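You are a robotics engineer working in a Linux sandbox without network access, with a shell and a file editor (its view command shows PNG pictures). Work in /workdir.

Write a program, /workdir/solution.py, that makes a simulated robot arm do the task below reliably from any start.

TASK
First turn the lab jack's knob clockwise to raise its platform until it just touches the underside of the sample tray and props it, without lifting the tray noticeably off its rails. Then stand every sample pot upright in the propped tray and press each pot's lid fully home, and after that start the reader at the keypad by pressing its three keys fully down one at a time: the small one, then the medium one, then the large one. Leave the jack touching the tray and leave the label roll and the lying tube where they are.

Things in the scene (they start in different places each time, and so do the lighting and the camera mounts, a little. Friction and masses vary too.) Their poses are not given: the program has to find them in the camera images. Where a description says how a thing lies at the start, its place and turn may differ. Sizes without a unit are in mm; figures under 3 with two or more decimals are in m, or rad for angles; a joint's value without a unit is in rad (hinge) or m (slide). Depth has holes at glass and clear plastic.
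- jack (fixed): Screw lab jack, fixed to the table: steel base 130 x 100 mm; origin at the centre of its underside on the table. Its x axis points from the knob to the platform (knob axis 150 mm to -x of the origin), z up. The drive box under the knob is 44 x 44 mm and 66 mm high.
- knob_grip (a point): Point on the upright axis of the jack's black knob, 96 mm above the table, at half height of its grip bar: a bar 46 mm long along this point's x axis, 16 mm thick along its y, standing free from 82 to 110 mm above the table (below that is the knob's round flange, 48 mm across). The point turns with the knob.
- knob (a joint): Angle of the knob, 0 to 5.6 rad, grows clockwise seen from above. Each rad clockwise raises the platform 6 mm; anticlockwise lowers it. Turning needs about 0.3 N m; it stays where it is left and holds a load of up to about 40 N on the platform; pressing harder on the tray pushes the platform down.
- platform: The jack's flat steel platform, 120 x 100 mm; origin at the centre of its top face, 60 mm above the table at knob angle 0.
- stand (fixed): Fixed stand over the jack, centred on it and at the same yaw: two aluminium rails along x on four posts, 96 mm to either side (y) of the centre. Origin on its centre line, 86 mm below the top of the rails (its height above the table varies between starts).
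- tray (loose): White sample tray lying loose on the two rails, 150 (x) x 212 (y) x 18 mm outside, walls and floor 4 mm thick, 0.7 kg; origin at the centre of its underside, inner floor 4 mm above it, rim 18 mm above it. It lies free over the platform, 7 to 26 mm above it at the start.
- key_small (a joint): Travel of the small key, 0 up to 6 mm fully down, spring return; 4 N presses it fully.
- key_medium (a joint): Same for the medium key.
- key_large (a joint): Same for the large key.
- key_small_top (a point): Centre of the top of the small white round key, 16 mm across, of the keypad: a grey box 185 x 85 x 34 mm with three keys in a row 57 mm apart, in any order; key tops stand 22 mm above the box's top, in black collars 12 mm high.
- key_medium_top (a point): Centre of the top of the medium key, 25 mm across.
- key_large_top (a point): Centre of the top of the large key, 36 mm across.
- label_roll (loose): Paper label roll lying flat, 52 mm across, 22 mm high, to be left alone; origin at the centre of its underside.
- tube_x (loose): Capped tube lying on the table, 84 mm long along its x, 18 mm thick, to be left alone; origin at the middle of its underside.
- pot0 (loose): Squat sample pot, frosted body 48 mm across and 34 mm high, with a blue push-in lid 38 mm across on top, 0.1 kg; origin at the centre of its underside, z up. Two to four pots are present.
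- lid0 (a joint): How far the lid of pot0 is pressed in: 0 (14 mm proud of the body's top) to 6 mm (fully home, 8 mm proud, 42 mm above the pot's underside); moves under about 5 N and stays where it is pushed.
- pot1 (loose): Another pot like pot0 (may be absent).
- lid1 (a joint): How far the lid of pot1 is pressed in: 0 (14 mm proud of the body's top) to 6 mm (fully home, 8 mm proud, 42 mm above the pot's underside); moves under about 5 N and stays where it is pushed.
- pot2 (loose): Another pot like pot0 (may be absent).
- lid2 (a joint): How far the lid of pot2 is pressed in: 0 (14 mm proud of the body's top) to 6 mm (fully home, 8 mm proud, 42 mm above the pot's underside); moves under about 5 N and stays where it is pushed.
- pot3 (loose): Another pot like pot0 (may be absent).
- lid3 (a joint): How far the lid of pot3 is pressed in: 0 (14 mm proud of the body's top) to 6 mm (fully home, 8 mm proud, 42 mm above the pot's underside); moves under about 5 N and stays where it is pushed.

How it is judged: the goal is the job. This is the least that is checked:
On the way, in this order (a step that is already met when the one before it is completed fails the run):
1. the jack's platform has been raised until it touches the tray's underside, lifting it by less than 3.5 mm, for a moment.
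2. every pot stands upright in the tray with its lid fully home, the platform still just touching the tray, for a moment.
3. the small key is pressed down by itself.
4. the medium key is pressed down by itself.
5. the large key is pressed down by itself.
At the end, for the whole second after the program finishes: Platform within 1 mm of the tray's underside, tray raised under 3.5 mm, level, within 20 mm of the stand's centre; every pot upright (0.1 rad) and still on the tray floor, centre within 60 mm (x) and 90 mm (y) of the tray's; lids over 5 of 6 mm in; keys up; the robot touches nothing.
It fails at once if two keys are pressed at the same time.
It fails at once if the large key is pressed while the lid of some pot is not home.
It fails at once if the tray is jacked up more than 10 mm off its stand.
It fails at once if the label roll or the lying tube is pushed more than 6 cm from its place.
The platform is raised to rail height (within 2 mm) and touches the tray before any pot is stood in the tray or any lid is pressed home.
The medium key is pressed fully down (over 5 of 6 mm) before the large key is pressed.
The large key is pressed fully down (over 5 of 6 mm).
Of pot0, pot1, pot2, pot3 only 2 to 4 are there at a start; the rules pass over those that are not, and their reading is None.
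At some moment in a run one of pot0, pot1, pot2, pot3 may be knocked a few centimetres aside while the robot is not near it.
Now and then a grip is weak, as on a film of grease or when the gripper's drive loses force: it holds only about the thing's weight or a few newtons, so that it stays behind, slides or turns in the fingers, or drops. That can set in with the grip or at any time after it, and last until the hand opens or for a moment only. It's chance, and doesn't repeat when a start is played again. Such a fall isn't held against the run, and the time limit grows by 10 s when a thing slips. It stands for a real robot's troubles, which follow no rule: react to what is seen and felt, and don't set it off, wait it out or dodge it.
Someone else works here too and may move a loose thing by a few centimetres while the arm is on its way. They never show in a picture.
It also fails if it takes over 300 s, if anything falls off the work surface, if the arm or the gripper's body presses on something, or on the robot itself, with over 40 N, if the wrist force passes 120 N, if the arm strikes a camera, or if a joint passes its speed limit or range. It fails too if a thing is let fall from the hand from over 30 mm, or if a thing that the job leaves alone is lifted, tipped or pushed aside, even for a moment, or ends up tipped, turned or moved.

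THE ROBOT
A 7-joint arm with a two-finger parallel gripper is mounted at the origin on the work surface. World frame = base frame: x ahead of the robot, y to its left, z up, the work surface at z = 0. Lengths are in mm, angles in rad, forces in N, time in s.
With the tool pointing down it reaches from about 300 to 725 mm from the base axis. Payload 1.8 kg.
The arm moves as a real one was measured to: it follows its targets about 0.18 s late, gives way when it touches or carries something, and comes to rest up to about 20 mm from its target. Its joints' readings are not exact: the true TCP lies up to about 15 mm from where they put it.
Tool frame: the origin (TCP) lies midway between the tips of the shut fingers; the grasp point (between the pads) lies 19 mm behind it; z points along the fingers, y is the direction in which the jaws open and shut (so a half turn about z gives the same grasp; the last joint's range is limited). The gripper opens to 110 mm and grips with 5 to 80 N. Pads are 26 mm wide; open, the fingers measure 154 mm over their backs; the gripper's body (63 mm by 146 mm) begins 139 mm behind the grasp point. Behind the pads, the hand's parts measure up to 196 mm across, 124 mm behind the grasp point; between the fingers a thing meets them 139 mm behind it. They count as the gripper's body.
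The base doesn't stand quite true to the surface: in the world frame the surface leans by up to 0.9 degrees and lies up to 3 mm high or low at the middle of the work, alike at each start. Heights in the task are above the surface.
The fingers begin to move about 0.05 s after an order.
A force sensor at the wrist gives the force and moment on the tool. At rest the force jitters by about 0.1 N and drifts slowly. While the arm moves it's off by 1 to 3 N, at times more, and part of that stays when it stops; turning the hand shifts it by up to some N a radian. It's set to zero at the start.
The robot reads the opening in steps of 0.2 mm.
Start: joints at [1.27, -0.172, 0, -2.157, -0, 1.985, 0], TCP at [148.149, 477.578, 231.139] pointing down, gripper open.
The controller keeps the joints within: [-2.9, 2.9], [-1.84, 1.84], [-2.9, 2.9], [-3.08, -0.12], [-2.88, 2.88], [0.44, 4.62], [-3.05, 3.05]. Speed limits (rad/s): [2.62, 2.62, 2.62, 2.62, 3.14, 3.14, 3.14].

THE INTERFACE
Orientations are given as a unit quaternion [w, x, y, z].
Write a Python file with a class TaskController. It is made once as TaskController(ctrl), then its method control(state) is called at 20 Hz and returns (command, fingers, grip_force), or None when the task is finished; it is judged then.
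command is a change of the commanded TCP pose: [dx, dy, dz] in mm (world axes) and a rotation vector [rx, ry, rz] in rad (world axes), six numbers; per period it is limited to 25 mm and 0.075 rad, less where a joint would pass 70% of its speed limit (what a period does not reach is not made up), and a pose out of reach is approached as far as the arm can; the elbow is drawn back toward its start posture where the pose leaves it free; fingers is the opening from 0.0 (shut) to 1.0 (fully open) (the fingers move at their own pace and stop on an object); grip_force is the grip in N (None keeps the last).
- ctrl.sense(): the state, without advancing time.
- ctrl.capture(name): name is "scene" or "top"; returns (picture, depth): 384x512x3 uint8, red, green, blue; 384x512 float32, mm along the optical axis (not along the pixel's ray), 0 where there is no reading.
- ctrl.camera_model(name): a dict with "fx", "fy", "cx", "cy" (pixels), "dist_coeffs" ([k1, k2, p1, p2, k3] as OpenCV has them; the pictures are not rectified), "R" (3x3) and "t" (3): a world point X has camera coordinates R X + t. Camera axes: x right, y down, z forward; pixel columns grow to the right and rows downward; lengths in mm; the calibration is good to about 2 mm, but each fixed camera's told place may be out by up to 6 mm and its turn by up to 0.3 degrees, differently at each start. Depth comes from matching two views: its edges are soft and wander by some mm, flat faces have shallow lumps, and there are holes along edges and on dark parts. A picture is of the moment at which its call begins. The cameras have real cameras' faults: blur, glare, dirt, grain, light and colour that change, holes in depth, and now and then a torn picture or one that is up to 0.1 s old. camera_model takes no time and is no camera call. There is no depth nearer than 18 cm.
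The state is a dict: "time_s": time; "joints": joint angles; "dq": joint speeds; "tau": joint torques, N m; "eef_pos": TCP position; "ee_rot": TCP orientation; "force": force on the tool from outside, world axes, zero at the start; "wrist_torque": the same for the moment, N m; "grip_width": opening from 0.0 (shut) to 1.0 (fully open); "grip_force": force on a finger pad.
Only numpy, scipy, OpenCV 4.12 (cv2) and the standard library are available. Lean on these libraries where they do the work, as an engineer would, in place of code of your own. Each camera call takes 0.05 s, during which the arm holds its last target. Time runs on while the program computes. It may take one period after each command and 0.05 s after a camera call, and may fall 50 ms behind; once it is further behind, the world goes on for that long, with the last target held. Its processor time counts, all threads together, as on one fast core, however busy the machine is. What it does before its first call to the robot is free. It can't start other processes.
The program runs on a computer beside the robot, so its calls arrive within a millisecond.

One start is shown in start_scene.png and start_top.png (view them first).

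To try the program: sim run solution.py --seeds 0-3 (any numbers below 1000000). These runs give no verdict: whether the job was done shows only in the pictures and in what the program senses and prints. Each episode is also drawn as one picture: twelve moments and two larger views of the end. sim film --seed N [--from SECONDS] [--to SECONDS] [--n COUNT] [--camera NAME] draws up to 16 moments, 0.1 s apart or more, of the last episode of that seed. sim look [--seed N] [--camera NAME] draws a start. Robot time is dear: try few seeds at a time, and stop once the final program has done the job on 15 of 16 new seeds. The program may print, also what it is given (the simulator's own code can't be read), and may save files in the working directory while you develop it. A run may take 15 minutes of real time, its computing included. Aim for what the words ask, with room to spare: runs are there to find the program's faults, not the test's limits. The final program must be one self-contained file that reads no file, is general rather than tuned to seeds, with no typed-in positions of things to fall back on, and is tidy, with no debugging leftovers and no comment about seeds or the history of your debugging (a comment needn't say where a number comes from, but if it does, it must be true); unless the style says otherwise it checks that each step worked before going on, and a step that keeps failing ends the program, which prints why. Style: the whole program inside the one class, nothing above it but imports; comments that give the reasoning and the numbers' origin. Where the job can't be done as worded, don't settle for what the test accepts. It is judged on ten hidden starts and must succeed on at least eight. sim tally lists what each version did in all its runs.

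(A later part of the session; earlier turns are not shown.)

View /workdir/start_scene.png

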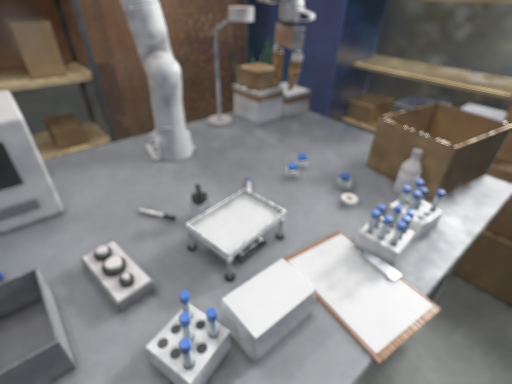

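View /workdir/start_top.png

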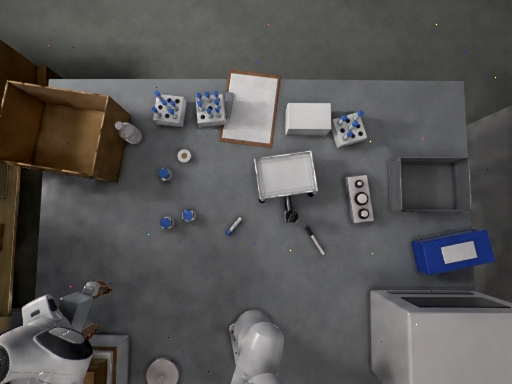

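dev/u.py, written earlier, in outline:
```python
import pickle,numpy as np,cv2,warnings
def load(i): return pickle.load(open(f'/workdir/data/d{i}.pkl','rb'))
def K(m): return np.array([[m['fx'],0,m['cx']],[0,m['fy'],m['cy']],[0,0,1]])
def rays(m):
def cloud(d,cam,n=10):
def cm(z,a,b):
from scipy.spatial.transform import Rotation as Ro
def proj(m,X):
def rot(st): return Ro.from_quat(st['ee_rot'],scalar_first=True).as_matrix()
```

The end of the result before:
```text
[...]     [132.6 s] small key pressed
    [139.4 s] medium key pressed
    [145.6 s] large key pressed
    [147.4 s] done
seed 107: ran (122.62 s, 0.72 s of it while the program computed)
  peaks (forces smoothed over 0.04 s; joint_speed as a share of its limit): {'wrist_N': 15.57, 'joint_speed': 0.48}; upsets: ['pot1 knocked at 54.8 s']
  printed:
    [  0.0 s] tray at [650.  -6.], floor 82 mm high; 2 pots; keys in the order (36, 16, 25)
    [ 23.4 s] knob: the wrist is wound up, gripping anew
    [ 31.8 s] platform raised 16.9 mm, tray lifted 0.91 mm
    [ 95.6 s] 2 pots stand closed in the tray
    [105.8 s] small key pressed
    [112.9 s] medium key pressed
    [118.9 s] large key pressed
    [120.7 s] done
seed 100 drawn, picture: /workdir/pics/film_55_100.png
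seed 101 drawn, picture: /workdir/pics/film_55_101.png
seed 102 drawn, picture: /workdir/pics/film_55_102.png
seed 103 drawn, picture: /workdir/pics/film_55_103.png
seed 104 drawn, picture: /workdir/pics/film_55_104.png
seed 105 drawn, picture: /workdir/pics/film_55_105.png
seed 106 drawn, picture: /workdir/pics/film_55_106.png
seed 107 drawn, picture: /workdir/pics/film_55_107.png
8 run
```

```bash
cd /workdir; cat > dev/t7.py <<'E'
from u import *
import glob
from scipy import ndimage
for f in sorted(glob.glob('data/run*.pkl')):
    L=pickle.load(open(f,'rb'))['L']; w=np.array([l[0]['grip_width']*110 for l in L]); g=np.array([l[0]['grip_force'] for l in L]); o=np.array([l[3] for l in L]); t=np.array([l[0]['time_s'] for l in L])
    lab,n=ndimage.label((o==0)&(w>12)&(w<48)&(g>3)); out=[]
    for k in range(1,n+1):
        i=np.nonzero(lab==k)[0]
        if len(i)>3: out.append('%d:%.0f/%.0f'%(t[i[0]],g[i[2:]].min(),np.median(g[i])))
        if len(i)>3 and g[i[2:]].min()<25 and w[i].mean()>30: out.append(str(g[i[:12]].round()))
    print(f,*out)
ims=[cv2.imread(f'pics/film_55_{s}.png')[675:] for s in range(100,108)]
ims=[np.hstack([cv2.resize(i[130:310,180:440],None,fx=1.5,fy=1.5),cv2.resize(i[150:330,740:1060],None,fx=1.5,fy=1.5)]) for i in ims]
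cv2.imwrite('pics/a.png',np.hstack([np.vstack(ims[:4]),np.vstack(ims[4:])]))
E
python3 dev/t7.py
```

View /workdir/pics/a.png

```text
data/run0.pkl 8:50/50 34:35/35 51:35/35
data/run1.pkl 11:49/50 30:51/51 50:35/35 68:35/35 87:35/35
data/run10.pkl 10:50/50 40:35/35 58:35/35 76:35/35
data/run11.pkl 9:50/50 39:35/35 57:35/35 96:50/50
data/run12.pkl 9:49/49 37:35/35 55:10/10 [35. 35. 35. 19. 10. 10. 10. 10. 10. 10. 10. 10.] 76:35/35 97:35/35
data/run13.pkl 12:50/50 30:50/50 49:35/35 67:35/35 87:35/35 108:35/35
data/run14.pkl 10:49/49 28:50/50 45:35/35 65:35/35 86:35/35 106:35/35
data/run15.pkl 9:50/50 37:35/35 56:35/35
data/run16.pkl 11:49/50 31:50/50 51:35/35 68:35/35 88:35/35
data/run17.pkl 9:5/50 22:50/50 53:35/35 66:35/35 75:35/35 89:35/35 113:35/35 135:35/35 156:23/23 [35. 35. 35. 35. 23. 23. 23. 23. 23. 23. 23. 23.] 181:35/35 204:35/35
data/run18.pkl 9:5/49 18:50/50 50:22/22 [35. 35. 35. 35. 35. 35. 35. 35. 35. 35. 35. 35.] 64:35/35 78:35/35 99:35/35 123:35/35
data/run19.pkl 9:5/50 18:50/50 44:35/35 56:35/35 71:35/35 90:24/24 [35. 35. 35. 35. 35. 35. 35. 35. 35. 35. 35. 35.] 112:35/35 131:35/35
data/run2.pkl 10:50/51 37:35/35 54:35/35 72:35/35
data/run3.pkl 12:49/50 31:51/51 49:35/35 65:35/35 83:35/35
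data/run4.pkl 12:58/58 41:35/35 57:35/35 73:35/35 93:35/35
data/run5.pkl 8:53/54 34:35/35 51:7/35 [35. 35. 35. 35. 35. 35. 26.  8.  7.  7.  7. 38.]
data/run6.pkl 9:47/50 29:50/50 50:35/35 68:35/35 86:35/35
data/run7.pkl 9:49/49 36:24/24 [35. 35. 35. 35. 35. 35. 35. 35. 35. 35. 35. 35.] 52:35/35 69:6/35 [35. 35. 35. 35. 35. 35. 35. 35. 35. 35. 35. 35.] 89:12/12 [35. 36. 35. 36. 14. 12. 12. 12. 12. 12. 12. 12.]
data/run8.pkl 9:50/50 29:50/50 53:35/35 70:35/35
data/run9.pkl 11:50/50 31:50/50 51:11/35 [35. 35. 35. 15. 12. 12. 11. 11. 11. 11. 37. 35.] 67:35/35 84:35/35
```

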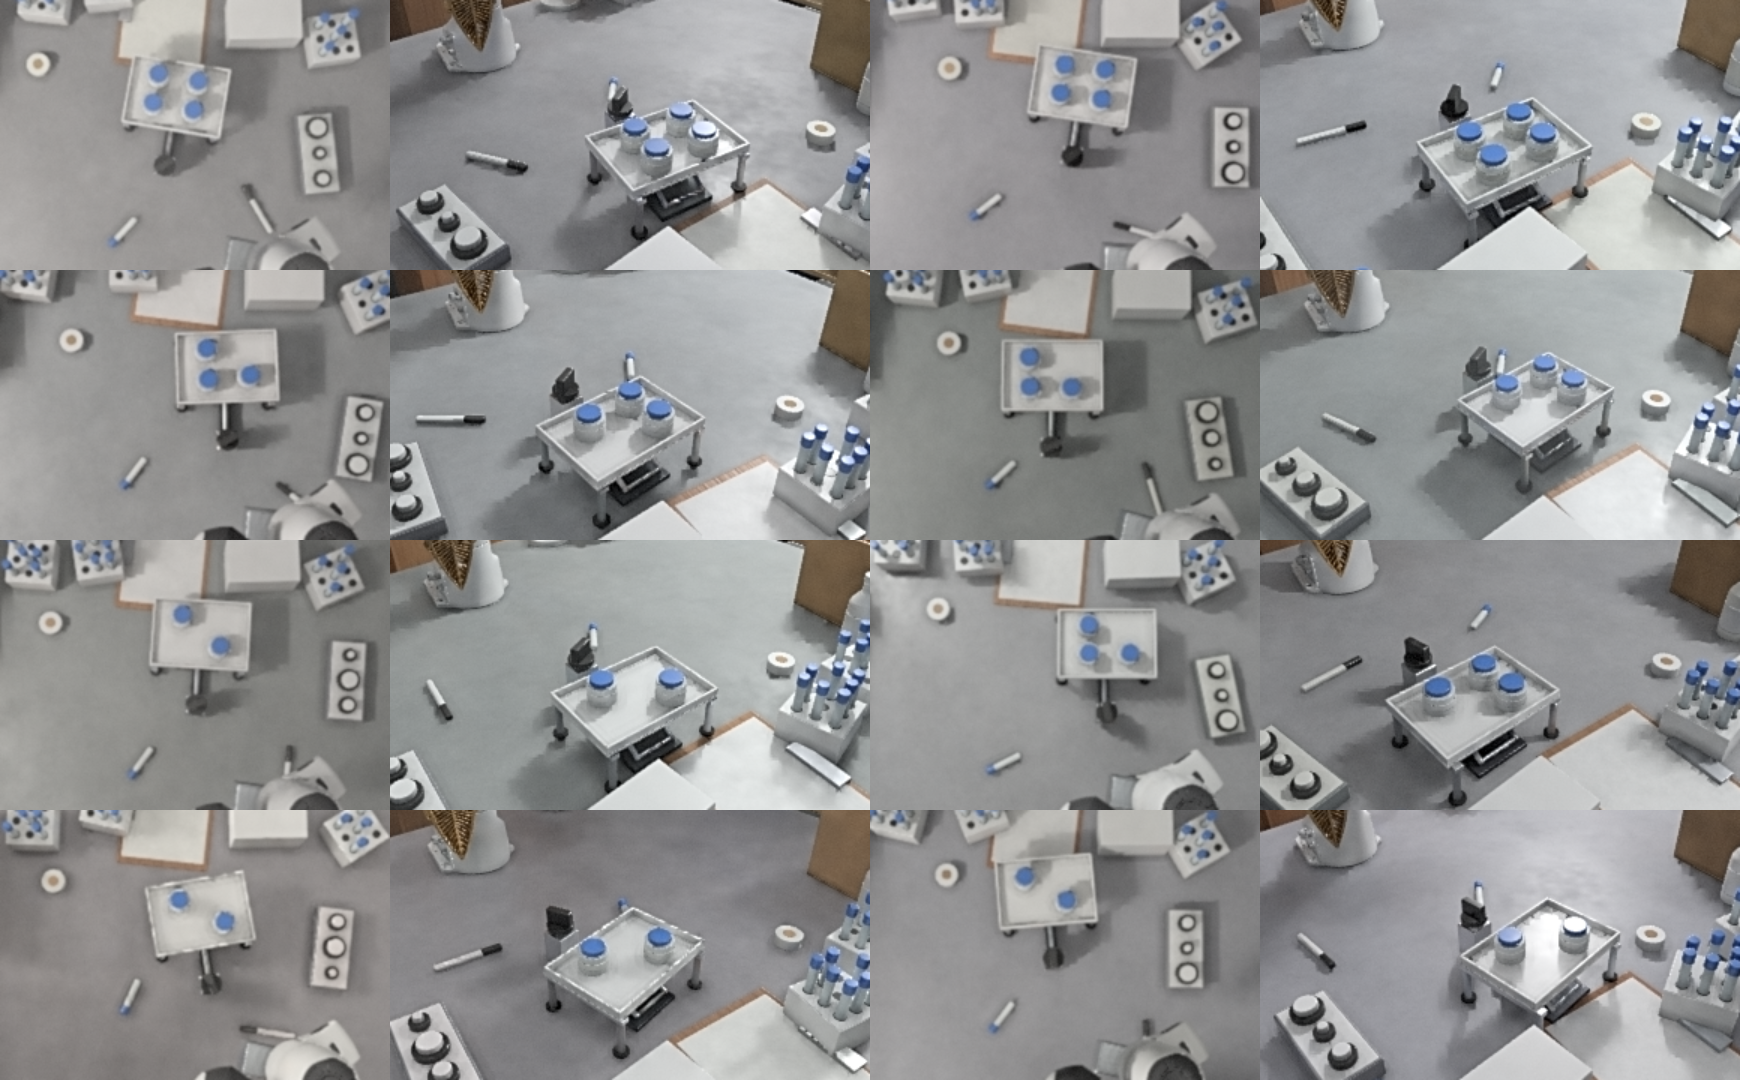

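```bash
cd /workdir; sim run solution.py --seeds 108-115 | tee /tmp/o2 | grep -v -E "drawn|key pressed"; grep -c "large key pressed" /tmp/o2; python3 - <<'E'
import cv2,re,numpy as np
ims=[cv2.imread(f)[675:] for f in re.findall(r'/workdir/pics/film\S+png',open('/tmp/o2').read())]
ims=[np.hstack([cv2.resize(i[130:310,150:440],None,fx=1.5,fy=1.5),cv2.resize(i[150:330,740:1060],None,fx=1.5,fy=1.5)]) for i in ims]
cv2.imwrite('pics/a.png',np.hstack([np.vstack(ims[:4]),np.vstack(ims[4:])]))
E
```

View /workdir/pics/a.png

```bash
cd /workdir; sed -n 268,660p solution.py
```

```text
seed 108: ran (180.84 s, 1.09 s of it while the program computed)
  peaks (forces smoothed over 0.04 s; joint_speed as a share of its limit): {'wrist_N': 15.42, 'joint_speed': 0.52}; upsets: ['pot0 was moved 27 mm at 41.1 s', 'pot1 knocked at 57.6 s']
  printed:
    [  0.0 s] tray at [650. -30.], floor 82 mm high; 4 pots; keys in the order (25, 16, 36)
    [ 23.7 s] knob: the wrist is wound up, gripping anew
    [ 33.1 s] platform raised 18.3 mm, tray lifted 0.81 mm
    [152.9 s] 4 pots stand closed in the tray
    [178.9 s] done
seed 109: ran (113.58 s, 0.58 s of it while the program computed)
  peaks (forces smoothed over 0.04 s; joint_speed as a share of its limit): {'wrist_N': 15.55, 'joint_speed': 0.5}
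  printed:
    [  0.0 s] tray at [638.   5.], floor 77 mm high; 2 pots; keys in the order (25, 16, 36)
    [ 17.0 s] platform raised 11.8 mm, tray lifted 1.31 mm
    [ 18.2 s] platform raised 11.8 mm, tray lifted 1.20 mm
    [ 84.7 s] 2 pots stand closed in the tray
    [111.7 s] done
seed 110: ran (111.94 s, 0.54 s of it while the program computed)
  peaks (forces smoothed over 0.04 s; joint_speed as a share of its limit): {'wrist_N': 15.42, 'joint_speed': 0.42}; upsets: ['pot2 knocked at 68.4 s']
  printed:
    [  0.0 s] tray at [585. -31.], floor 77 mm high; 2 pots; keys in the order (16, 25, 36)
    [ 20.7 s] platform raised 13.2 mm, tray lifted 1.07 mm
    [ 85.8 s] 2 pots stand closed in the tray
    [110.1 s] done
seed 111: ran (148.8 s, 0.85 s of it while the program computed)
  peaks (forces smoothed over 0.04 s; joint_speed as a share of its limit): {'wrist_N': 15.57, 'joint_speed': 0.43}; upsets: ['pot0 knocked at 13.7 s']
  printed:
    [  0.0 s] tray at [594. -86.], floor 87 mm high; 2 pots; keys in the order (25, 16, 36)
    [ 23.3 s] knob: the wrist is wound up, gripping anew
    [ 35.1 s] platform raised 25.0 mm, tray lifted 0.79 mm
    [ 70.1 s] pot at [510. 294.]: the grip is too weak to lift it safely
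    [ 80.8 s] pot at [509. 295.]: the grip is too weak to lift it safely
    [121.3 s] 2 pots stand closed in the tray
    [146.9 s] done
seed 112: ran (141.82 s, 1.22 s of it while the program computed)
  peaks (forces smoothed over 0.04 s; joint_speed as a share of its limit): {'wrist_N': 15.85, 'joint_speed': 0.45}; upsets: ['pot0 knocked at 68.1 s']
  printed:
    [  0.0 s] tray at [601. -32.], floor 87 mm high; 3 pots; keys in the order (36, 25, 16)
    [ 23.2 s] platform raised 20.0 mm, tray lifted 0.34 mm
    [ 24.4 s] platform raised 20.7 mm, tray lifted 0.98 mm
    [115.6 s] 3 pots stand closed in the tray
    [139.9 s] done
seed 113: ran (183.27 s, 1.27 s of it while the program computed)
  peaks (forces smoothed over 0.04 s; joint_speed as a share of its limit): {'wrist_N': 15.75, 'joint_speed': 0.5}
  printed:
    [  0.0 s] tray at [603. -77.], floor 83 mm high; 4 pots; keys in the order (16, 25, 36)
    [ 22.0 s] knob: the wrist is wound up, gripping anew
    [ 30.9 s] platform raised 18.3 mm, tray lifted 1.01 mm
    [154.7 s] 4 pots stand closed in the tray
    [181.4 s] done
seed 114: ran (155.17 s, 0.77 s of it while the program computed)
  peaks (forces smoothed over 0.04 s; joint_speed as a share of its limit): {'wrist_N': 15.44, 'joint_speed': 0.45}; upsets: ['pot0 knocked at 9.5 s']
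  printed:
    [  0.0 s] tray at [628. -85.], floor 82 mm high; 3 pots; keys in the order (16, 25, 36)
    [ 20.2 s] knob: the wrist is wound up, gripping anew
    [ 29.2 s] platform raised 15.7 mm, tray lifted 0.51 mm
    [ 30.4 s] platform raised 16.2 mm, tray lifted 0.87 mm
    [128.1 s] 3 pots stand closed in the tray
    [153.2 s] done
seed 115: ran (154.35 s, 0.9 s of it while the program computed)
  peaks (forces smoothed over 0.04 s; joint_speed as a share of its limit): {'wrist_N': 15.3, 'joint_speed': 0.44}; upsets: ['pot1 knocked at 36.5 s']
  printed:
    [  0.0 s] tray at [616. -42.], floor 85 mm high; 3 pots; keys in the order (36, 25, 16)
    [ 24.0 s] knob: the wrist is wound up, gripping anew
    [ 33.5 s] platform raised 20.3 mm, tray lifted 1.10 mm
    [127.5 s] 3 pots stand closed in the tray
    [152.4 s] done
8 run
8
```

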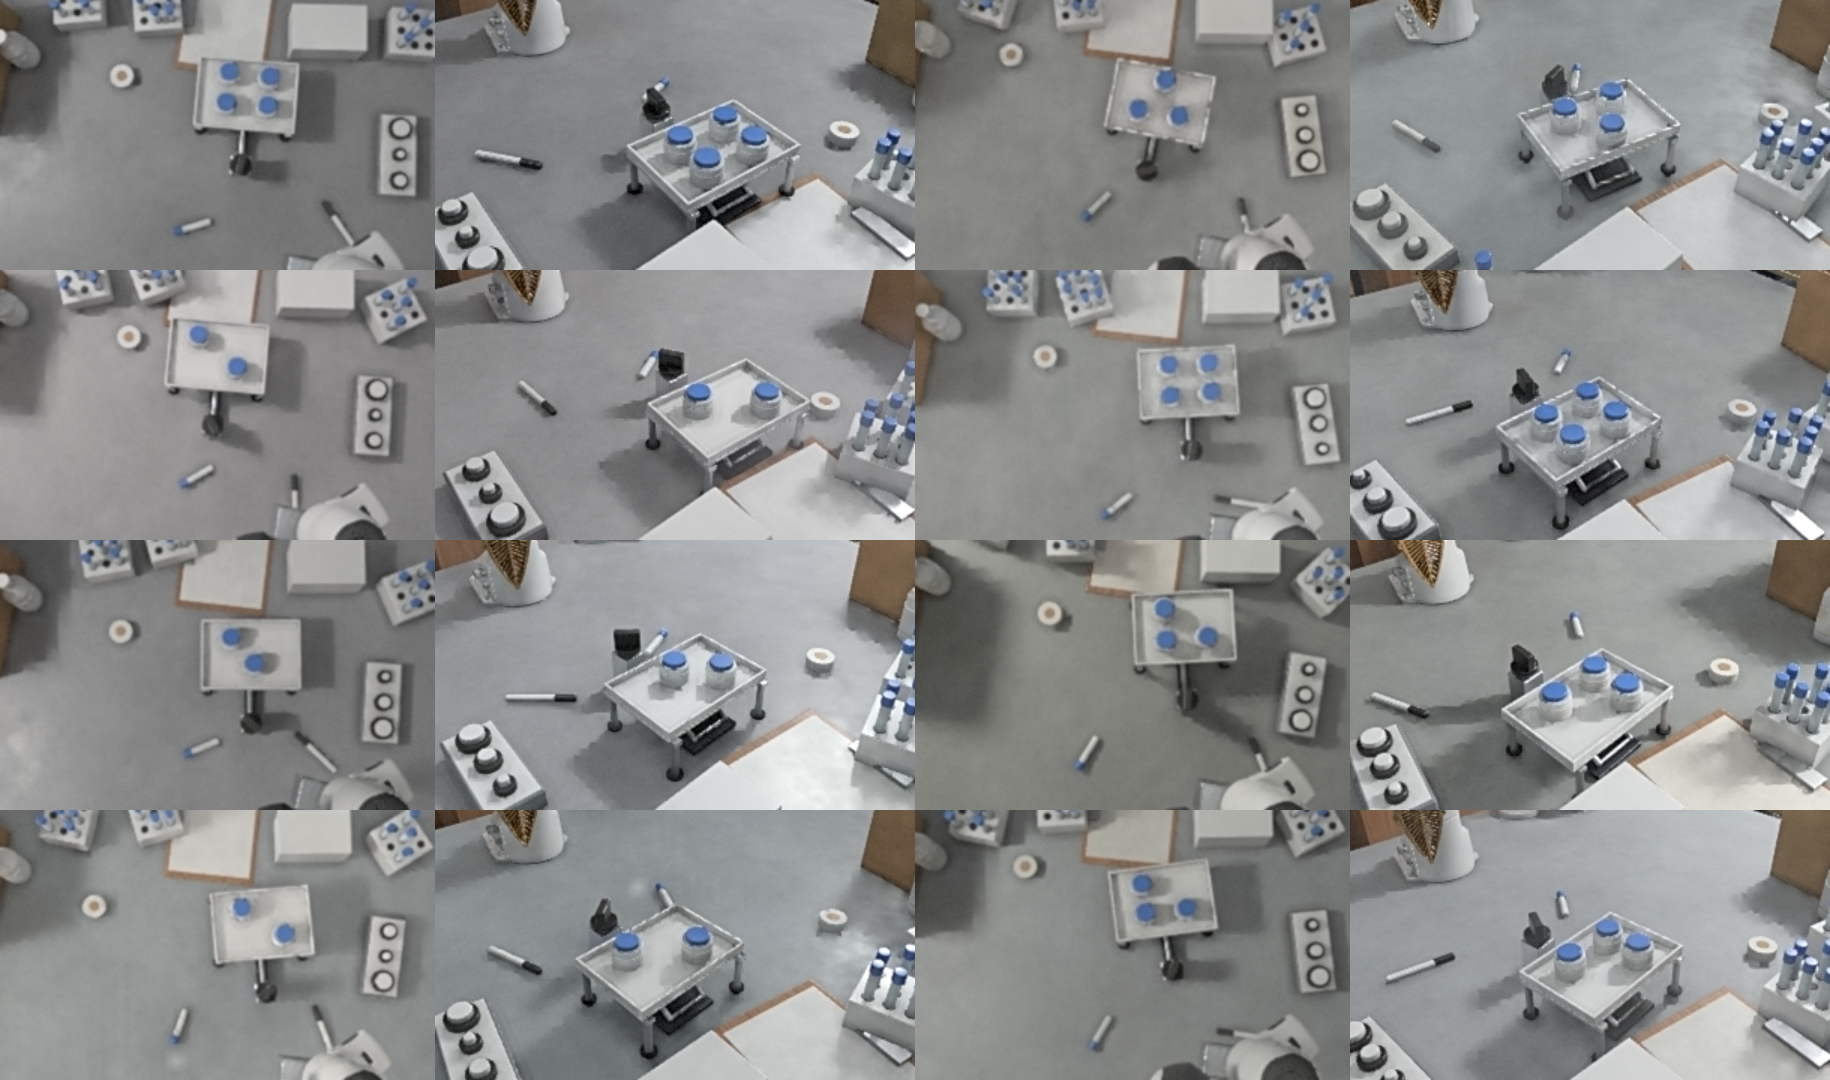

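```text
        """A 3 mm grid, and the two floors a pot may stand on: the bench and the tray, each with its cells."""
        xy, _ = self._grid(self.AREA_CENTRE, *self.AREA_HALF, 3)
        outside = (np.abs(self._in_tray_axes(xy)) - np.array(self.TRAY_SIZE) / 2).max(axis=2)
        return xy, ((0, (outside > 10) & (np.linalg.norm(xy, axis=2) < self.REACH)), (self.tray.top, outside < 0))

    def _pot(self, xy, base, upright=True):
        # The walls keep a pot on the tray's floor within 47 and 78 mm; 8 mm more for measuring error.
        placed = upright and base > 0 and (np.abs(self._in_tray_axes(xy)) < [55, 86]).all()
        return SimpleNamespace(xy=xy, base=base, upright=upright, placed=placed)

    def _find_pots(self, photo):
        """Upright pots: a blue disc of a lid's size, however pale, a pot's height above its floor."""
        blueness = self._blueness(photo)
        xy, floors = self._floors()
        radius = np.linalg.norm(self._grid(0, 30, 30, 3)[1], axis=2)
        disc, ring = radius < 16, (radius > 22) & (radius < 30)
        pots = []
        for base, cells in floors:
            z = base + self.POT_HEIGHT - 3
            contrast = cv2.filter2D(self._plan(photo.cam, blueness, xy, z), -1, disc / disc.sum() - ring / ring.sum())
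            rise = cv2.blur(self._plan(photo.cam, photo.heights, xy, z), (7, 7)) - base
            peaks = (contrast == ndimage.maximum_filter(contrast, 11)) & (contrast > 0.01) & (rise > 28) & (rise < 60)
            for guess in xy[peaks & cells]:
                centre, score = self._lid_near(photo.cam, blueness, guess, z, 5)
                if score > 0.88 and all(np.linalg.norm(centre - pot.xy) > 30 for pot in pots):
                    pots.append(self._pot(centre, base))
        return pots

    def _find_lumps(self, photo, pots):
        """Other pot-sized things that were not there at the start: fallen pots, or pots in glare."""
        xy, floors = self._floors()
        disc = np.linalg.norm(self._grid(0, 18, 18, 3)[1], axis=2) < 18
        lumps = []
        for base, cells in floors:
            rise = self._plan(photo.cam, photo.heights - (base or self.bare_heights), xy, base + 40)
            new = (rise > 22) & (rise < 70)
            for pot in pots:
                new &= np.linalg.norm(xy - pot.xy, axis=2) > self.POT_RADIUS + 6
            while (filled := cv2.filter2D(new.astype(np.float32), -1, disc / disc.sum()) * cells).max() > 0.85:
                near = np.linalg.norm(xy - xy[filled > filled.max() - 0.01][0], axis=2) < 40
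                centre = xy[new & near].mean(axis=0)
                # Even a poor match counts here, as a lying pot's lid would be 17 mm off its middle.
                score = self._lid_near(photo.cam, self._blueness(photo), centre, base + self.POT_HEIGHT - 3, 5)[1]
                lumps.append(self._pot(centre, base, upright=score > 0.75))
                new &= ~near
        return lumps

    def _lid_direction(self, photo, pot):
        """Which way a lying pot's lid points (seen from above it is a blue stripe), or None if none shows."""
        xy, local = self._grid(pot.xy, 34, 34, 1)
        blue = self._plan(photo.cam, self._blueness(photo), xy, pot.base + 32) * (np.linalg.norm(local, axis=2) < 34)
        if blue.max() < 0.06:
            return None
        labels, _ = ndimage.label(blue > 0.5 * blue.max())
        stripe = local[labels == labels.flat[blue.argmax()]]
        spreads, axes = np.linalg.eigh(np.cov(stripe.T))
        way = stripe.mean(axis=0)
        if spreads[1] > 2 * spreads[0]:
            way = axes[:, 0] * np.sign(axes[:, 0] @ way)
        return np.arctan2(way[1], way[0])

    def _find_fingertips(self, photo, tcp, axes):
        """Where the scene camera sees the tip of the shut fingers, whose flat side faces it."""
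        side = np.sign((photo.cam.origin - tcp) @ axes[:, 0])
        local = (self._points(photo) - tcp) @ axes
        ahead = side * local[..., 0]
        core = (np.abs(ahead - 13) < 40) & (np.abs(local[..., 1]) < 25) & (np.abs(local[..., 2] + 65) < 25)
        if core.sum() < 50:
            return None
        face = np.median(ahead[core])
        y, z = np.meshgrid(np.arange(-75.0, 76), np.arange(-120.0, 41))
        pixels = self._project(photo.cam, tcp + np.dstack([np.full_like(y, side * face), y, z]) @ axes.T)
        seen = cv2.remap((np.abs(ahead - face) < 20).astype(np.float32), pixels.astype(np.float32), None,
                         cv2.INTER_LINEAR)
        y, z = y[30:-30, 30:-30], z[30:-30, 30:-30]
        wedge = special.expit(np.interp(-z, *self.FINGER_OUTLINE, left=-9) - np.abs(y)).astype(np.float32)
        match = cv2.matchTemplate(seen, wedge, cv2.TM_CCOEFF_NORMED)
        row, column = np.unravel_index(match.argmax(), match.shape)
        if match.max() < 0.8:
            return None
        # Compared with touching things, the blurred tip looks about 2 mm short.
        return tcp + axes @ [side * (face - self.PAD_WIDTH / 2), column - 30, row - 30 + 2]

    def _register_scene(self, photo, pots):
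        """Map between the two cameras' bench coordinates, from the keys and pots that both see."""
        score, keys = self._match_keys(photo, self.keypad.xy, self.keypad.yaw, self.keypad.order)
        pairs = [(self.keypad.xy, keys)] * 2 if score > 0.6 else []  # three keys: worth two pots
        blueness, points = self._blueness(photo), self._points(photo)
        for pot in pots:
            lid, score = self._lid_near(photo.cam, blueness, pot.xy, self.LID_MIDDLE, 24)
            # The lid's colour gives the bearing. Seen so aslant, one pixel is 8 mm of range, so the range
            # comes from the depth of the pot's near side, as the fingers' range does.
            towards = np.arctan2(*(photo.cam.origin[:2] - lid)[::-1])
            ahead, aside = np.moveaxis((points[..., :2] - lid) @ self._turn(towards), 2, 0)
            wall = (np.abs(ahead - 20) < 35) & (np.abs(aside) < 9) & (np.abs(points[..., 2] - 21) < 9)
            if score > 0.8 and wall.sum() > 12:
                pairs.append((pot.xy, lid + (np.median(ahead[wall]) - self.POT_RADIUS) * self._unit(towards)))
        if not pairs:
            raise self.Failure("the two cameras see nothing in common")
        top, scene = np.moveaxis(np.array(pairs), 1, 0) @ [1, 1j]
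        # A similarity, as complex numbers; the 100 mm prior keeps turn and scale small if the marks lie close.
        spread = top - top.mean()
        slope = np.vdot(spread, scene - top) / (np.vdot(spread, spread).real + 100 ** 2)
        self.scene_fit = (top.mean(), (scene - top).mean(), slope)

    def _scene_offset(self, xy):
        """Scene camera's minus top camera's idea of a place."""
        middle, shift, slope = self.scene_fit
        offset = shift + slope * (complex(*xy) - middle)
        return np.array([offset.real, offset.imag])

    @staticmethod
    def _detail(grey):
        """Band-passed log brightness: edges stay, while exposure changes and soft shadows go."""
        log = np.log(grey.astype(np.float32) + 10)
        return cv2.GaussianBlur(log, (0, 0), 0.8) - cv2.GaussianBlur(log, (0, 0), 2.5)

    def _lift_gauge(self):
        """Reference picture of the tray, with the edges that rise with it and those that stay."""
        cam = self.scene
        reference = self._detail(self._photo(cam, 12).grey)

        def covered(xy, low, high):
            outline = [np.r_[p + self._scene_offset(p), z] for p in xy for z in (low, high)]
            hull = cv2.convexHull(self._project(cam, outline).round().astype(np.int32))
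            return cv2.fillConvexPoly(np.zeros(reference.shape, np.uint8), hull, 1) > 0

        signs = np.array([[1, 1], [1, -1], [-1, -1], [-1, 1]])
        corners = self.tray.xy + signs * (np.array(self.TRAY_SIZE) / 2 + 4) @ self._turn(self.tray.yaw).T
        hand = covered(self.knob.xy + 40 * signs, self.FLANGE_TOP - 10, 250)
        rim = covered(corners, self.tray.top + 12, self.tray.top + 14)
        # The camera shakes a little; the bench's things in front of the tray tell by how much.
        bench = ndimage.distance_transform_edt(~covered(corners, 0, self.tray.top + 14))
        bench = (bench > 6) & (bench < 110) & ~hand
        bench[:np.nonzero(rim)[0].min() + 15] = False
        gradient = np.dstack(np.gradient(reference))
        strength = np.linalg.norm(gradient, axis=2)
        bench &= strength > np.percentile(strength[bench], 85)
        middle = np.r_[self.tray.xy, self.tray.top]
        flow = (self._project(cam, middle + [0, 0, 1]) - self._project(cam, middle))[::-1]
        return SimpleNamespace(reference=reference, gradient=gradient, tray=rim & ~hand, bench=bench, flow=flow)

    def _read_lift(self, gauge, frames):
        """Lift of the tray in mm (1 mm is a quarter of a pixel), by robust Lucas-Kanade."""
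        detail = self._detail(np.median([self.ctrl.capture("scene")[0].mean(axis=2) for _ in range(frames)], axis=0))
        spline = ndimage.spline_filter(detail, output=np.float32)

        def image_shift(mask):
            pixels, reference = np.array(np.nonzero(mask)), gauge.reference[mask]
            design = np.c_[-gauge.gradient[mask], reference]
            shift, weight = np.zeros(2), np.ones(len(design))
            for _ in range(4):
                change = ndimage.map_coordinates(spline, pixels + shift[:, None], prefilter=False,
                                                 mode="mirror") - reference
                fit = np.linalg.lstsq(design * weight[:, None], change * weight, rcond=None)[0]
                shift += fit[:2]
                residual = np.abs(change - design @ fit)
                weight = 1 / np.hypot(1, residual / (4 * np.median(residual) + 1e-4))
            return shift

        return (image_shift(gauge.tray) - image_shift(gauge.bench)) @ gauge.flow / (gauge.flow @ gauge.flow)

    # ------------------------------------------------------------------ moving

    @staticmethod
    def _attitude(yaw, tilt=0.0):
        """Tool pointing down, its x axis at this yaw, then tilted about the jaws' axis."""
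        return Rotation.from_euler("ZYX", [yaw, tilt, np.pi])

    def _measured_attitude(self):
        return Rotation.from_quat(self.state["ee_rot"], scalar_first=True)

    def _measured_yaw(self):
        axis = self._measured_attitude().as_matrix()[:, 0]
        return np.arctan2(axis[1], axis[0])

    def _width(self):
        return self.state["grip_width"] * self.FULL_OPENING

    def _start_servo(self):
        self.goal = np.r_[self.state["eef_pos"], self._measured_yaw(), 0]  # x, y, z, yaw, tilt
        self.sent_pos, self.sent_rot = self.goal[:3].copy(), self._attitude(self.goal[3])
        self.trim, self.twist = np.zeros(3), np.zeros(3)
        self.servo = np.ones(3)
        self.history = []

    def _command(self):
        """One period's command. The arm sticks some mm short of its target, so an integrator trims that away."""
        now = self.state["time_s"]
        self.history = self.history[-12:] + [np.r_[now, self.goal]]
        past = np.array(self.history)
        due = np.array([np.interp(now - self.LAG, past[:, 0], column) for column in past[:, 1:].T])
        # At speed the error is mostly lag, which must not be integrated.
        calm = np.abs(self.goal - due) < [14, 14, 14, 0.03, 0.03]
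        if calm[3:].all():
            error = np.clip(due[:3] - self.state["eef_pos"], -5, 5)
            self.trim += 0.14 * error * (np.abs(error) > 0.4) * self.servo * (calm[:3] & calm[:2].all())
            # Friction needs up to about 10 mm. More is command that the controller cut off at a joint's
            # speed limit, so it is booked as not sent.
            lost = (self.trim - np.clip(self.trim, -12, 12)) * self.servo
            self.trim, self.sent_pos = self.trim - lost, self.sent_pos - lost
            error = (self._attitude(*due[3:]) * self._measured_attitude().inv()).as_rotvec()
            if calm.all() and self.servo.all():
                self.twist += 0.1 * (error - np.clip(error, -0.015, 0.015))
        position = self.goal[:3] + self.trim
        rotation = Rotation.from_rotvec(self.twist) * self._attitude(*self.goal[3:])
        command = np.r_[position - self.sent_pos, (rotation * self.sent_rot.inv()).as_rotvec()]
        self.sent_pos, self.sent_rot = position, rotation
        return command

    def _offset(self, xy):
        """Seen minus reported fingertip position, interpolated between the places where it was measured."""
        if not self.hand_offsets:
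            return np.zeros(3)
        places, offsets = map(np.array, zip(*self.hand_offsets))
        weights = 1 / (((places - xy) ** 2).sum(axis=1) + 60 ** 2) ** 1.5
        return np.average(offsets, axis=0, weights=weights) + self.felt_correction

    def _tip(self):
        """Fingertips in bench coordinates."""
        return self.state["eef_pos"] + self._offset(self.state["eef_pos"][:2])

    def _nearest_yaw(self, yaw, xy):
        """Of the equivalent yaws, the least turn that keeps the last joint (azimuth - yaw) in range."""
        options = yaw + np.pi * np.arange(-4, 5)
        options = options[np.abs(np.arctan2(xy[1], xy[0]) - options) < 2.7]
        return options[np.argmin(np.abs(options - self.goal[3]))]

    def _wait(self, seconds):
        for _ in range(round(seconds / self.PERIOD)):
            yield

    def _glide(self, goal, speed=300.0, abort=None):
        """Smooth straight move of the goal; False if `abort` cut it short."""
        start, way = self.goal.copy(), goal - self.goal
        length = np.linalg.norm(way[:3])
        # The profile peaks at 1.5 times the mean: 0.9 rad/s then stays under 0.075 rad a period.
        seconds = max(length / speed * 1.5, np.sqrt(length / 250), np.hypot(way[3], 1.5 * way[4]) / 0.9)
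        for u in np.linspace(0, 1, int(np.ceil(seconds / self.PERIOD)) + 1)[1:]:
            self.goal = start + way * u * u * (3 - 2 * u)
            yield
            if abort and abort():
                return False
        return True

    def _move(self, xy, z, yaw=None, tilt=0.0, **options):
        """Move the fingertips to a place given in bench coordinates."""
        position = np.r_[xy, z] - self._offset(xy)
        return (yield from self._glide(np.r_[position, self.goal[3] if yaw is None else yaw, tilt], **options))

    def _rise(self, z, **options):
        goal = self.goal.copy()
        goal[2] = max(goal[2], z - self._offset(goal[:2])[2])
        return (yield from self._glide(goal, **options))

    def _settle(self, tolerance=1.2):
        """Wait for the arm to reach its goal: 1.5 s for the last few mm, longer if it is far off."""
        yield from self._wait(0.2)
        for period in range(160):
            error = np.abs(self.goal[:3] - self.state["eef_pos"]).max()
            if error < (tolerance if period < 30 else 4):
                return
            yield
        if error > 12:
            raise self.Failure(f"the arm cannot reach {self.goal[:3].round()}")

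    def _travel(self, xy, z, yaw=None):
        """Up, across and down again, clear of everything on the way."""
        yield from self._rise(self.TRAVEL_Z)
        yield from self._move(xy, max(z, self.TRAVEL_Z), yaw)
        yield from self._move(xy, z)

    def _set_jaws(self, opening, squeeze=None):
        """Order an opening and wait until the fingers have stopped; returns the width they reached."""
        self.opening, self.squeeze = opening, squeeze or self.squeeze
        widths = []
        while len(widths) < 5 or (np.ptp(widths[-4:]) > 0.3 and len(widths) < 60):
            yield
            widths.append(self._width())
        return widths[-1]

    def _tare(self):
        """The force reading at rest, which drifts and shifts with each move."""
        readings = []
        for _ in range(4):
            yield
            readings.append(self.state["force"])
        self.force_zero = np.mean(readings, axis=0)

    def _force(self):
        return self.state["force"] - self.force_zero

    def _descend(self, z, speed, limit):
        """Lower the fingertips to z; True if they met more than `limit` N on the way."""
        floor = z - self._offset(self.goal[:2])[2]
        self.servo = np.array([1.0, 1.0, 0.0])
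        # The arm trails its goal by lag and friction, so steer by where it will be in two periods.
        coming = self.state["eef_pos"][2]
        while coming > floor and self.goal[2] > floor - 30:
            before = self.state["eef_pos"][2]
            self.goal[2] -= min(speed, 10 + 3 * (coming - floor)) * self.PERIOD
            yield
            if self._force()[2] > limit:
                return True
            coming = self.state["eef_pos"][2] + 2 * (self.state["eef_pos"][2] - before)
        return False

    def _hold_height(self, relief):
        """Adopt the measured height as the goal, taking `relief` mm of push off the command."""
        self.trim[2] += self.goal[2] - self.state["eef_pos"][2] + relief
        self.goal[2] = self.state["eef_pos"][2]

    def _back_off(self, z, **options):
        """Leave a contact straight upward."""
        self._hold_height(0)
        self.trim[2] = 0
        self.servo = np.ones(3)
        return (yield from self._rise(z, **options))

    def _calibrate_hand(self, xy, z):
        """Show the shut fingers to the scene camera here and note how far off the joints' readings are."""
        self.opening = 0
        towards = self.scene.origin[:2] - xy
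        yield from self._travel(xy, z, self._nearest_yaw(np.arctan2(towards[1], towards[0]), xy))
        for attempt in range(3):
            yield from self._wait(0.5)
            # Freeze the trim, so that the arm stands still for the pictures.
            self.servo = np.zeros(3)
            yield from self._wait(0.2)
            photo, state = self._photo(self.scene, 6), self.ctrl.sense()
            self.servo = np.ones(3)
            tip = self._find_fingertips(photo, state["eef_pos"], self._measured_attitude().as_matrix())
            if tip is not None:
                offset = tip - np.r_[self._scene_offset(tip[:2]), 0] - state["eef_pos"]
                self.hand_offsets.append((state["eef_pos"][:2], offset))
                return
            yield from self._rise(z + 25 * (attempt + 1))
        raise self.Failure("cannot see the fingers to correct the arm's readings")

    # ------------------------------------------------------------------ the job

    def _job(self):
        self._start_servo()
        self._survey()
        yield
        yield from self._prop_tray()
        yield from self._fill_tray()
        yield from self._start_reader()
        if sum(pot.placed for pot in (yield from self._look())) < self.pot_count:
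            self._say("a pot has been upset meanwhile")
            yield from self._fill_tray()
        self._say("done")

    def _survey(self):
        """Find everything while the arm still stands aside."""
        self.top, self.scene = self._load_camera("top"), self._load_camera("scene")
        # Glare comes and goes within seconds, so a failed look is worth repeating.
        for attempts_left in reversed(range(12)):
            above, aslant = self._photo(self.top, 16), self._photo(self.scene, 10)
            self._level(above)
            self._level(aslant)
            self._add_heights(above)
            try:
                self.tray = self._find_block(above, self.TRAY_SIZE, 58, 115, "tray")
                self.knob = self._find_knob(above)
                self.keypad = self._find_keypad(above, aslant)
                pots = self._find_pots(above)
                if not 2 <= len(pots) <= 4:
                    raise self.Failure(f"{len(pots)} pots seen, but there are two to four")
                self._register_scene(aslant, pots)
                break
            except self.Failure:
                if not attempts_left:
                    raise
        self.pot_count, self.stand_xy = len(pots), self.tray.xy
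        self.bare_heights = above.heights.copy()
        for pot in pots:
            self.bare_heights[np.linalg.norm(self._points(above)[..., :2] - pot.xy, axis=2) < 40] = 0
        points = self._points(above).reshape(-1, 3)
        self.tall_things = points[(points[:, 2] > 60) & (points[:, 0] > 280)]
        self._say(f"tray at {self.tray.xy.round()}, floor {self.tray.top:.0f} mm high; {len(pots)} pots; "
                  f"keys in the order {self.keypad.order}")

    # ------------------------------------------------------------------ jack

    def _yield_sideways(self):
        """Follow the side force, so that the hand centres itself on the knob's axis."""
        force = self._force()[:2]
        self.goal[:2] += 0.06 * np.clip(force - np.clip(force, -1.5, 1.5), -12, 12)

    def _grip_knob(self):
        """Grip the bar with the wrist wound back as far as it goes, to leave room for the turn."""
        azimuth = np.arctan2(self.knob.xy[1], self.knob.xy[0])
```

```bash
cd /workdir; sim tally | tail -25; python3 - <<'E'
import cv2,glob,numpy as np
T=[]
for s in range(100,116):
    i=cv2.imread(glob.glob(f'pics/film_*_{s}.png')[-1]); a=i[:225,:300]; b=i[450:675,900:]
    g=[cv2.cvtColor(x,cv2.COLOR_BGR2GRAY)[75:145,110:230] for x in(a,b)]
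    T.append(cv2.resize(np.dstack([g[1],g[1],g[0]]),None,fx=3.6,fy=3.6,interpolation=cv2.INTER_CUBIC))
cv2.imwrite('pics/a.png',np.vstack([np.hstack(T[k:k+4]) for k in range(0,16,4)]))
E
grep -nE "seed|open\(|pickle" solution.py; wc -l solution.py
```

View /workdir/pics/a.png

```text
versions 1-2: 13 runs
version 3, dev/ex1.py: 2 runs, on seeds 0-1; peak wrist force 22 N, highest fall 0 mm, largest shift of a thing to be left alone 0 mm
version 4, dev/ex2.py: 3 runs, on seeds 4-6; peak wrist force 2 N, highest fall 0 mm, largest shift of a thing to be left alone 0 mm
version 5, dev/run.py: 2 runs, on seeds 0-1; peak wrist force 16 N, highest fall 0 mm, largest shift of a thing to be left alone 0 mm
version 6, dev/run.py: 4 runs, on seeds 2-5; peak wrist force 23 N, highest fall 0 mm, largest shift of a thing to be left alone 0 mm
version 7, dev/run.py: 6 runs, on seeds 6-11; peak wrist force 16 N, highest fall 0 mm, largest shift of a thing to be left alone 0 mm
version 8, dev/run.py: 3 runs, on seeds 12-14; peak wrist force 3 N, highest fall 1 mm, largest shift of a thing to be left alone 0 mm
version 9, dev/run.py: 6 runs, on seeds 11-16; peak wrist force 16 N, highest fall 0 mm, largest shift of a thing to be left alone 0 mm
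version 10, dev/run.py: 1 runs, on seeds 11; peak wrist force 16 N, highest fall 0 mm, largest shift of a thing to be left alone 0 mm
version 11, dev/run.py: 3 runs, on seeds 17-19; peak wrist force 16 N, highest fall 108 mm, largest shift of a thing to be left alone 0 mm
version 12, dev/run.py: 2 runs, on seeds 17-18; peak wrist force 33 N, highest fall 98 mm, largest shift of a thing to be left alone 0 mm
version 13, dev/run.py: 2 runs, on seeds 17-18; peak wrist force 16 N, highest fall 122 mm, largest shift of a thing to be left alone 0 mm
version 14, solution.py as it stands: 16 runs, on seeds 100-115; peak wrist force 16 N, highest fall 0 mm, largest shift of a thing to be left alone 0 mm
1081 solution.py
```

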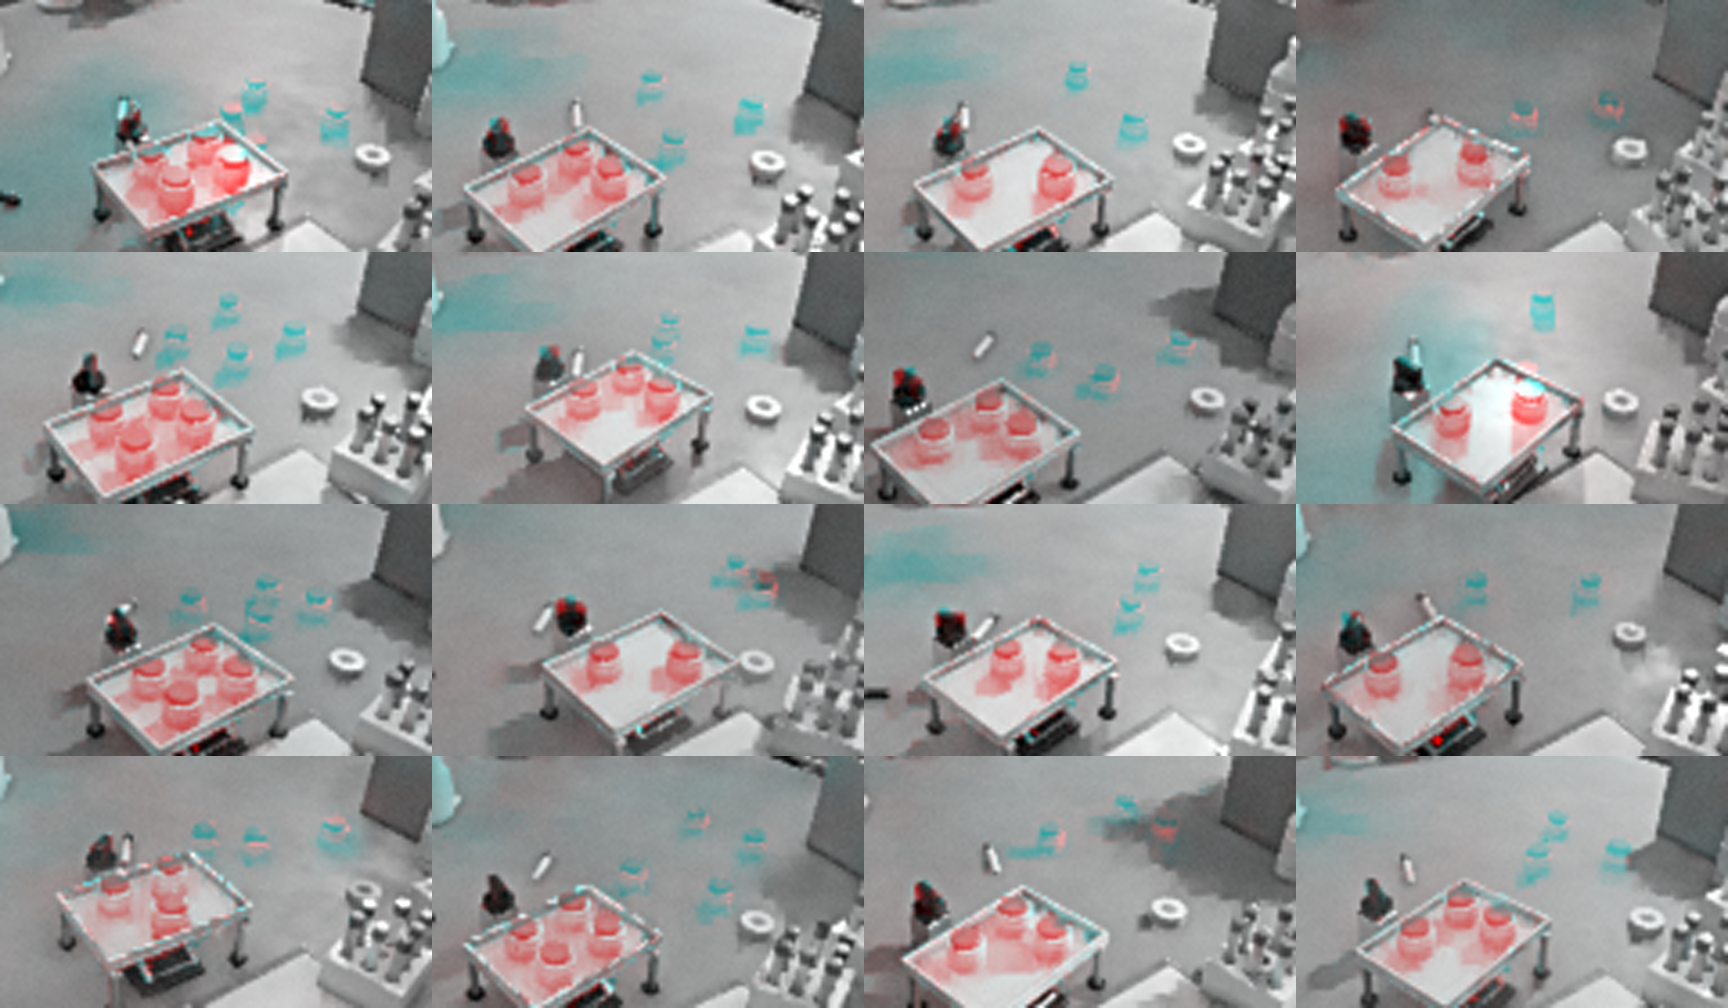

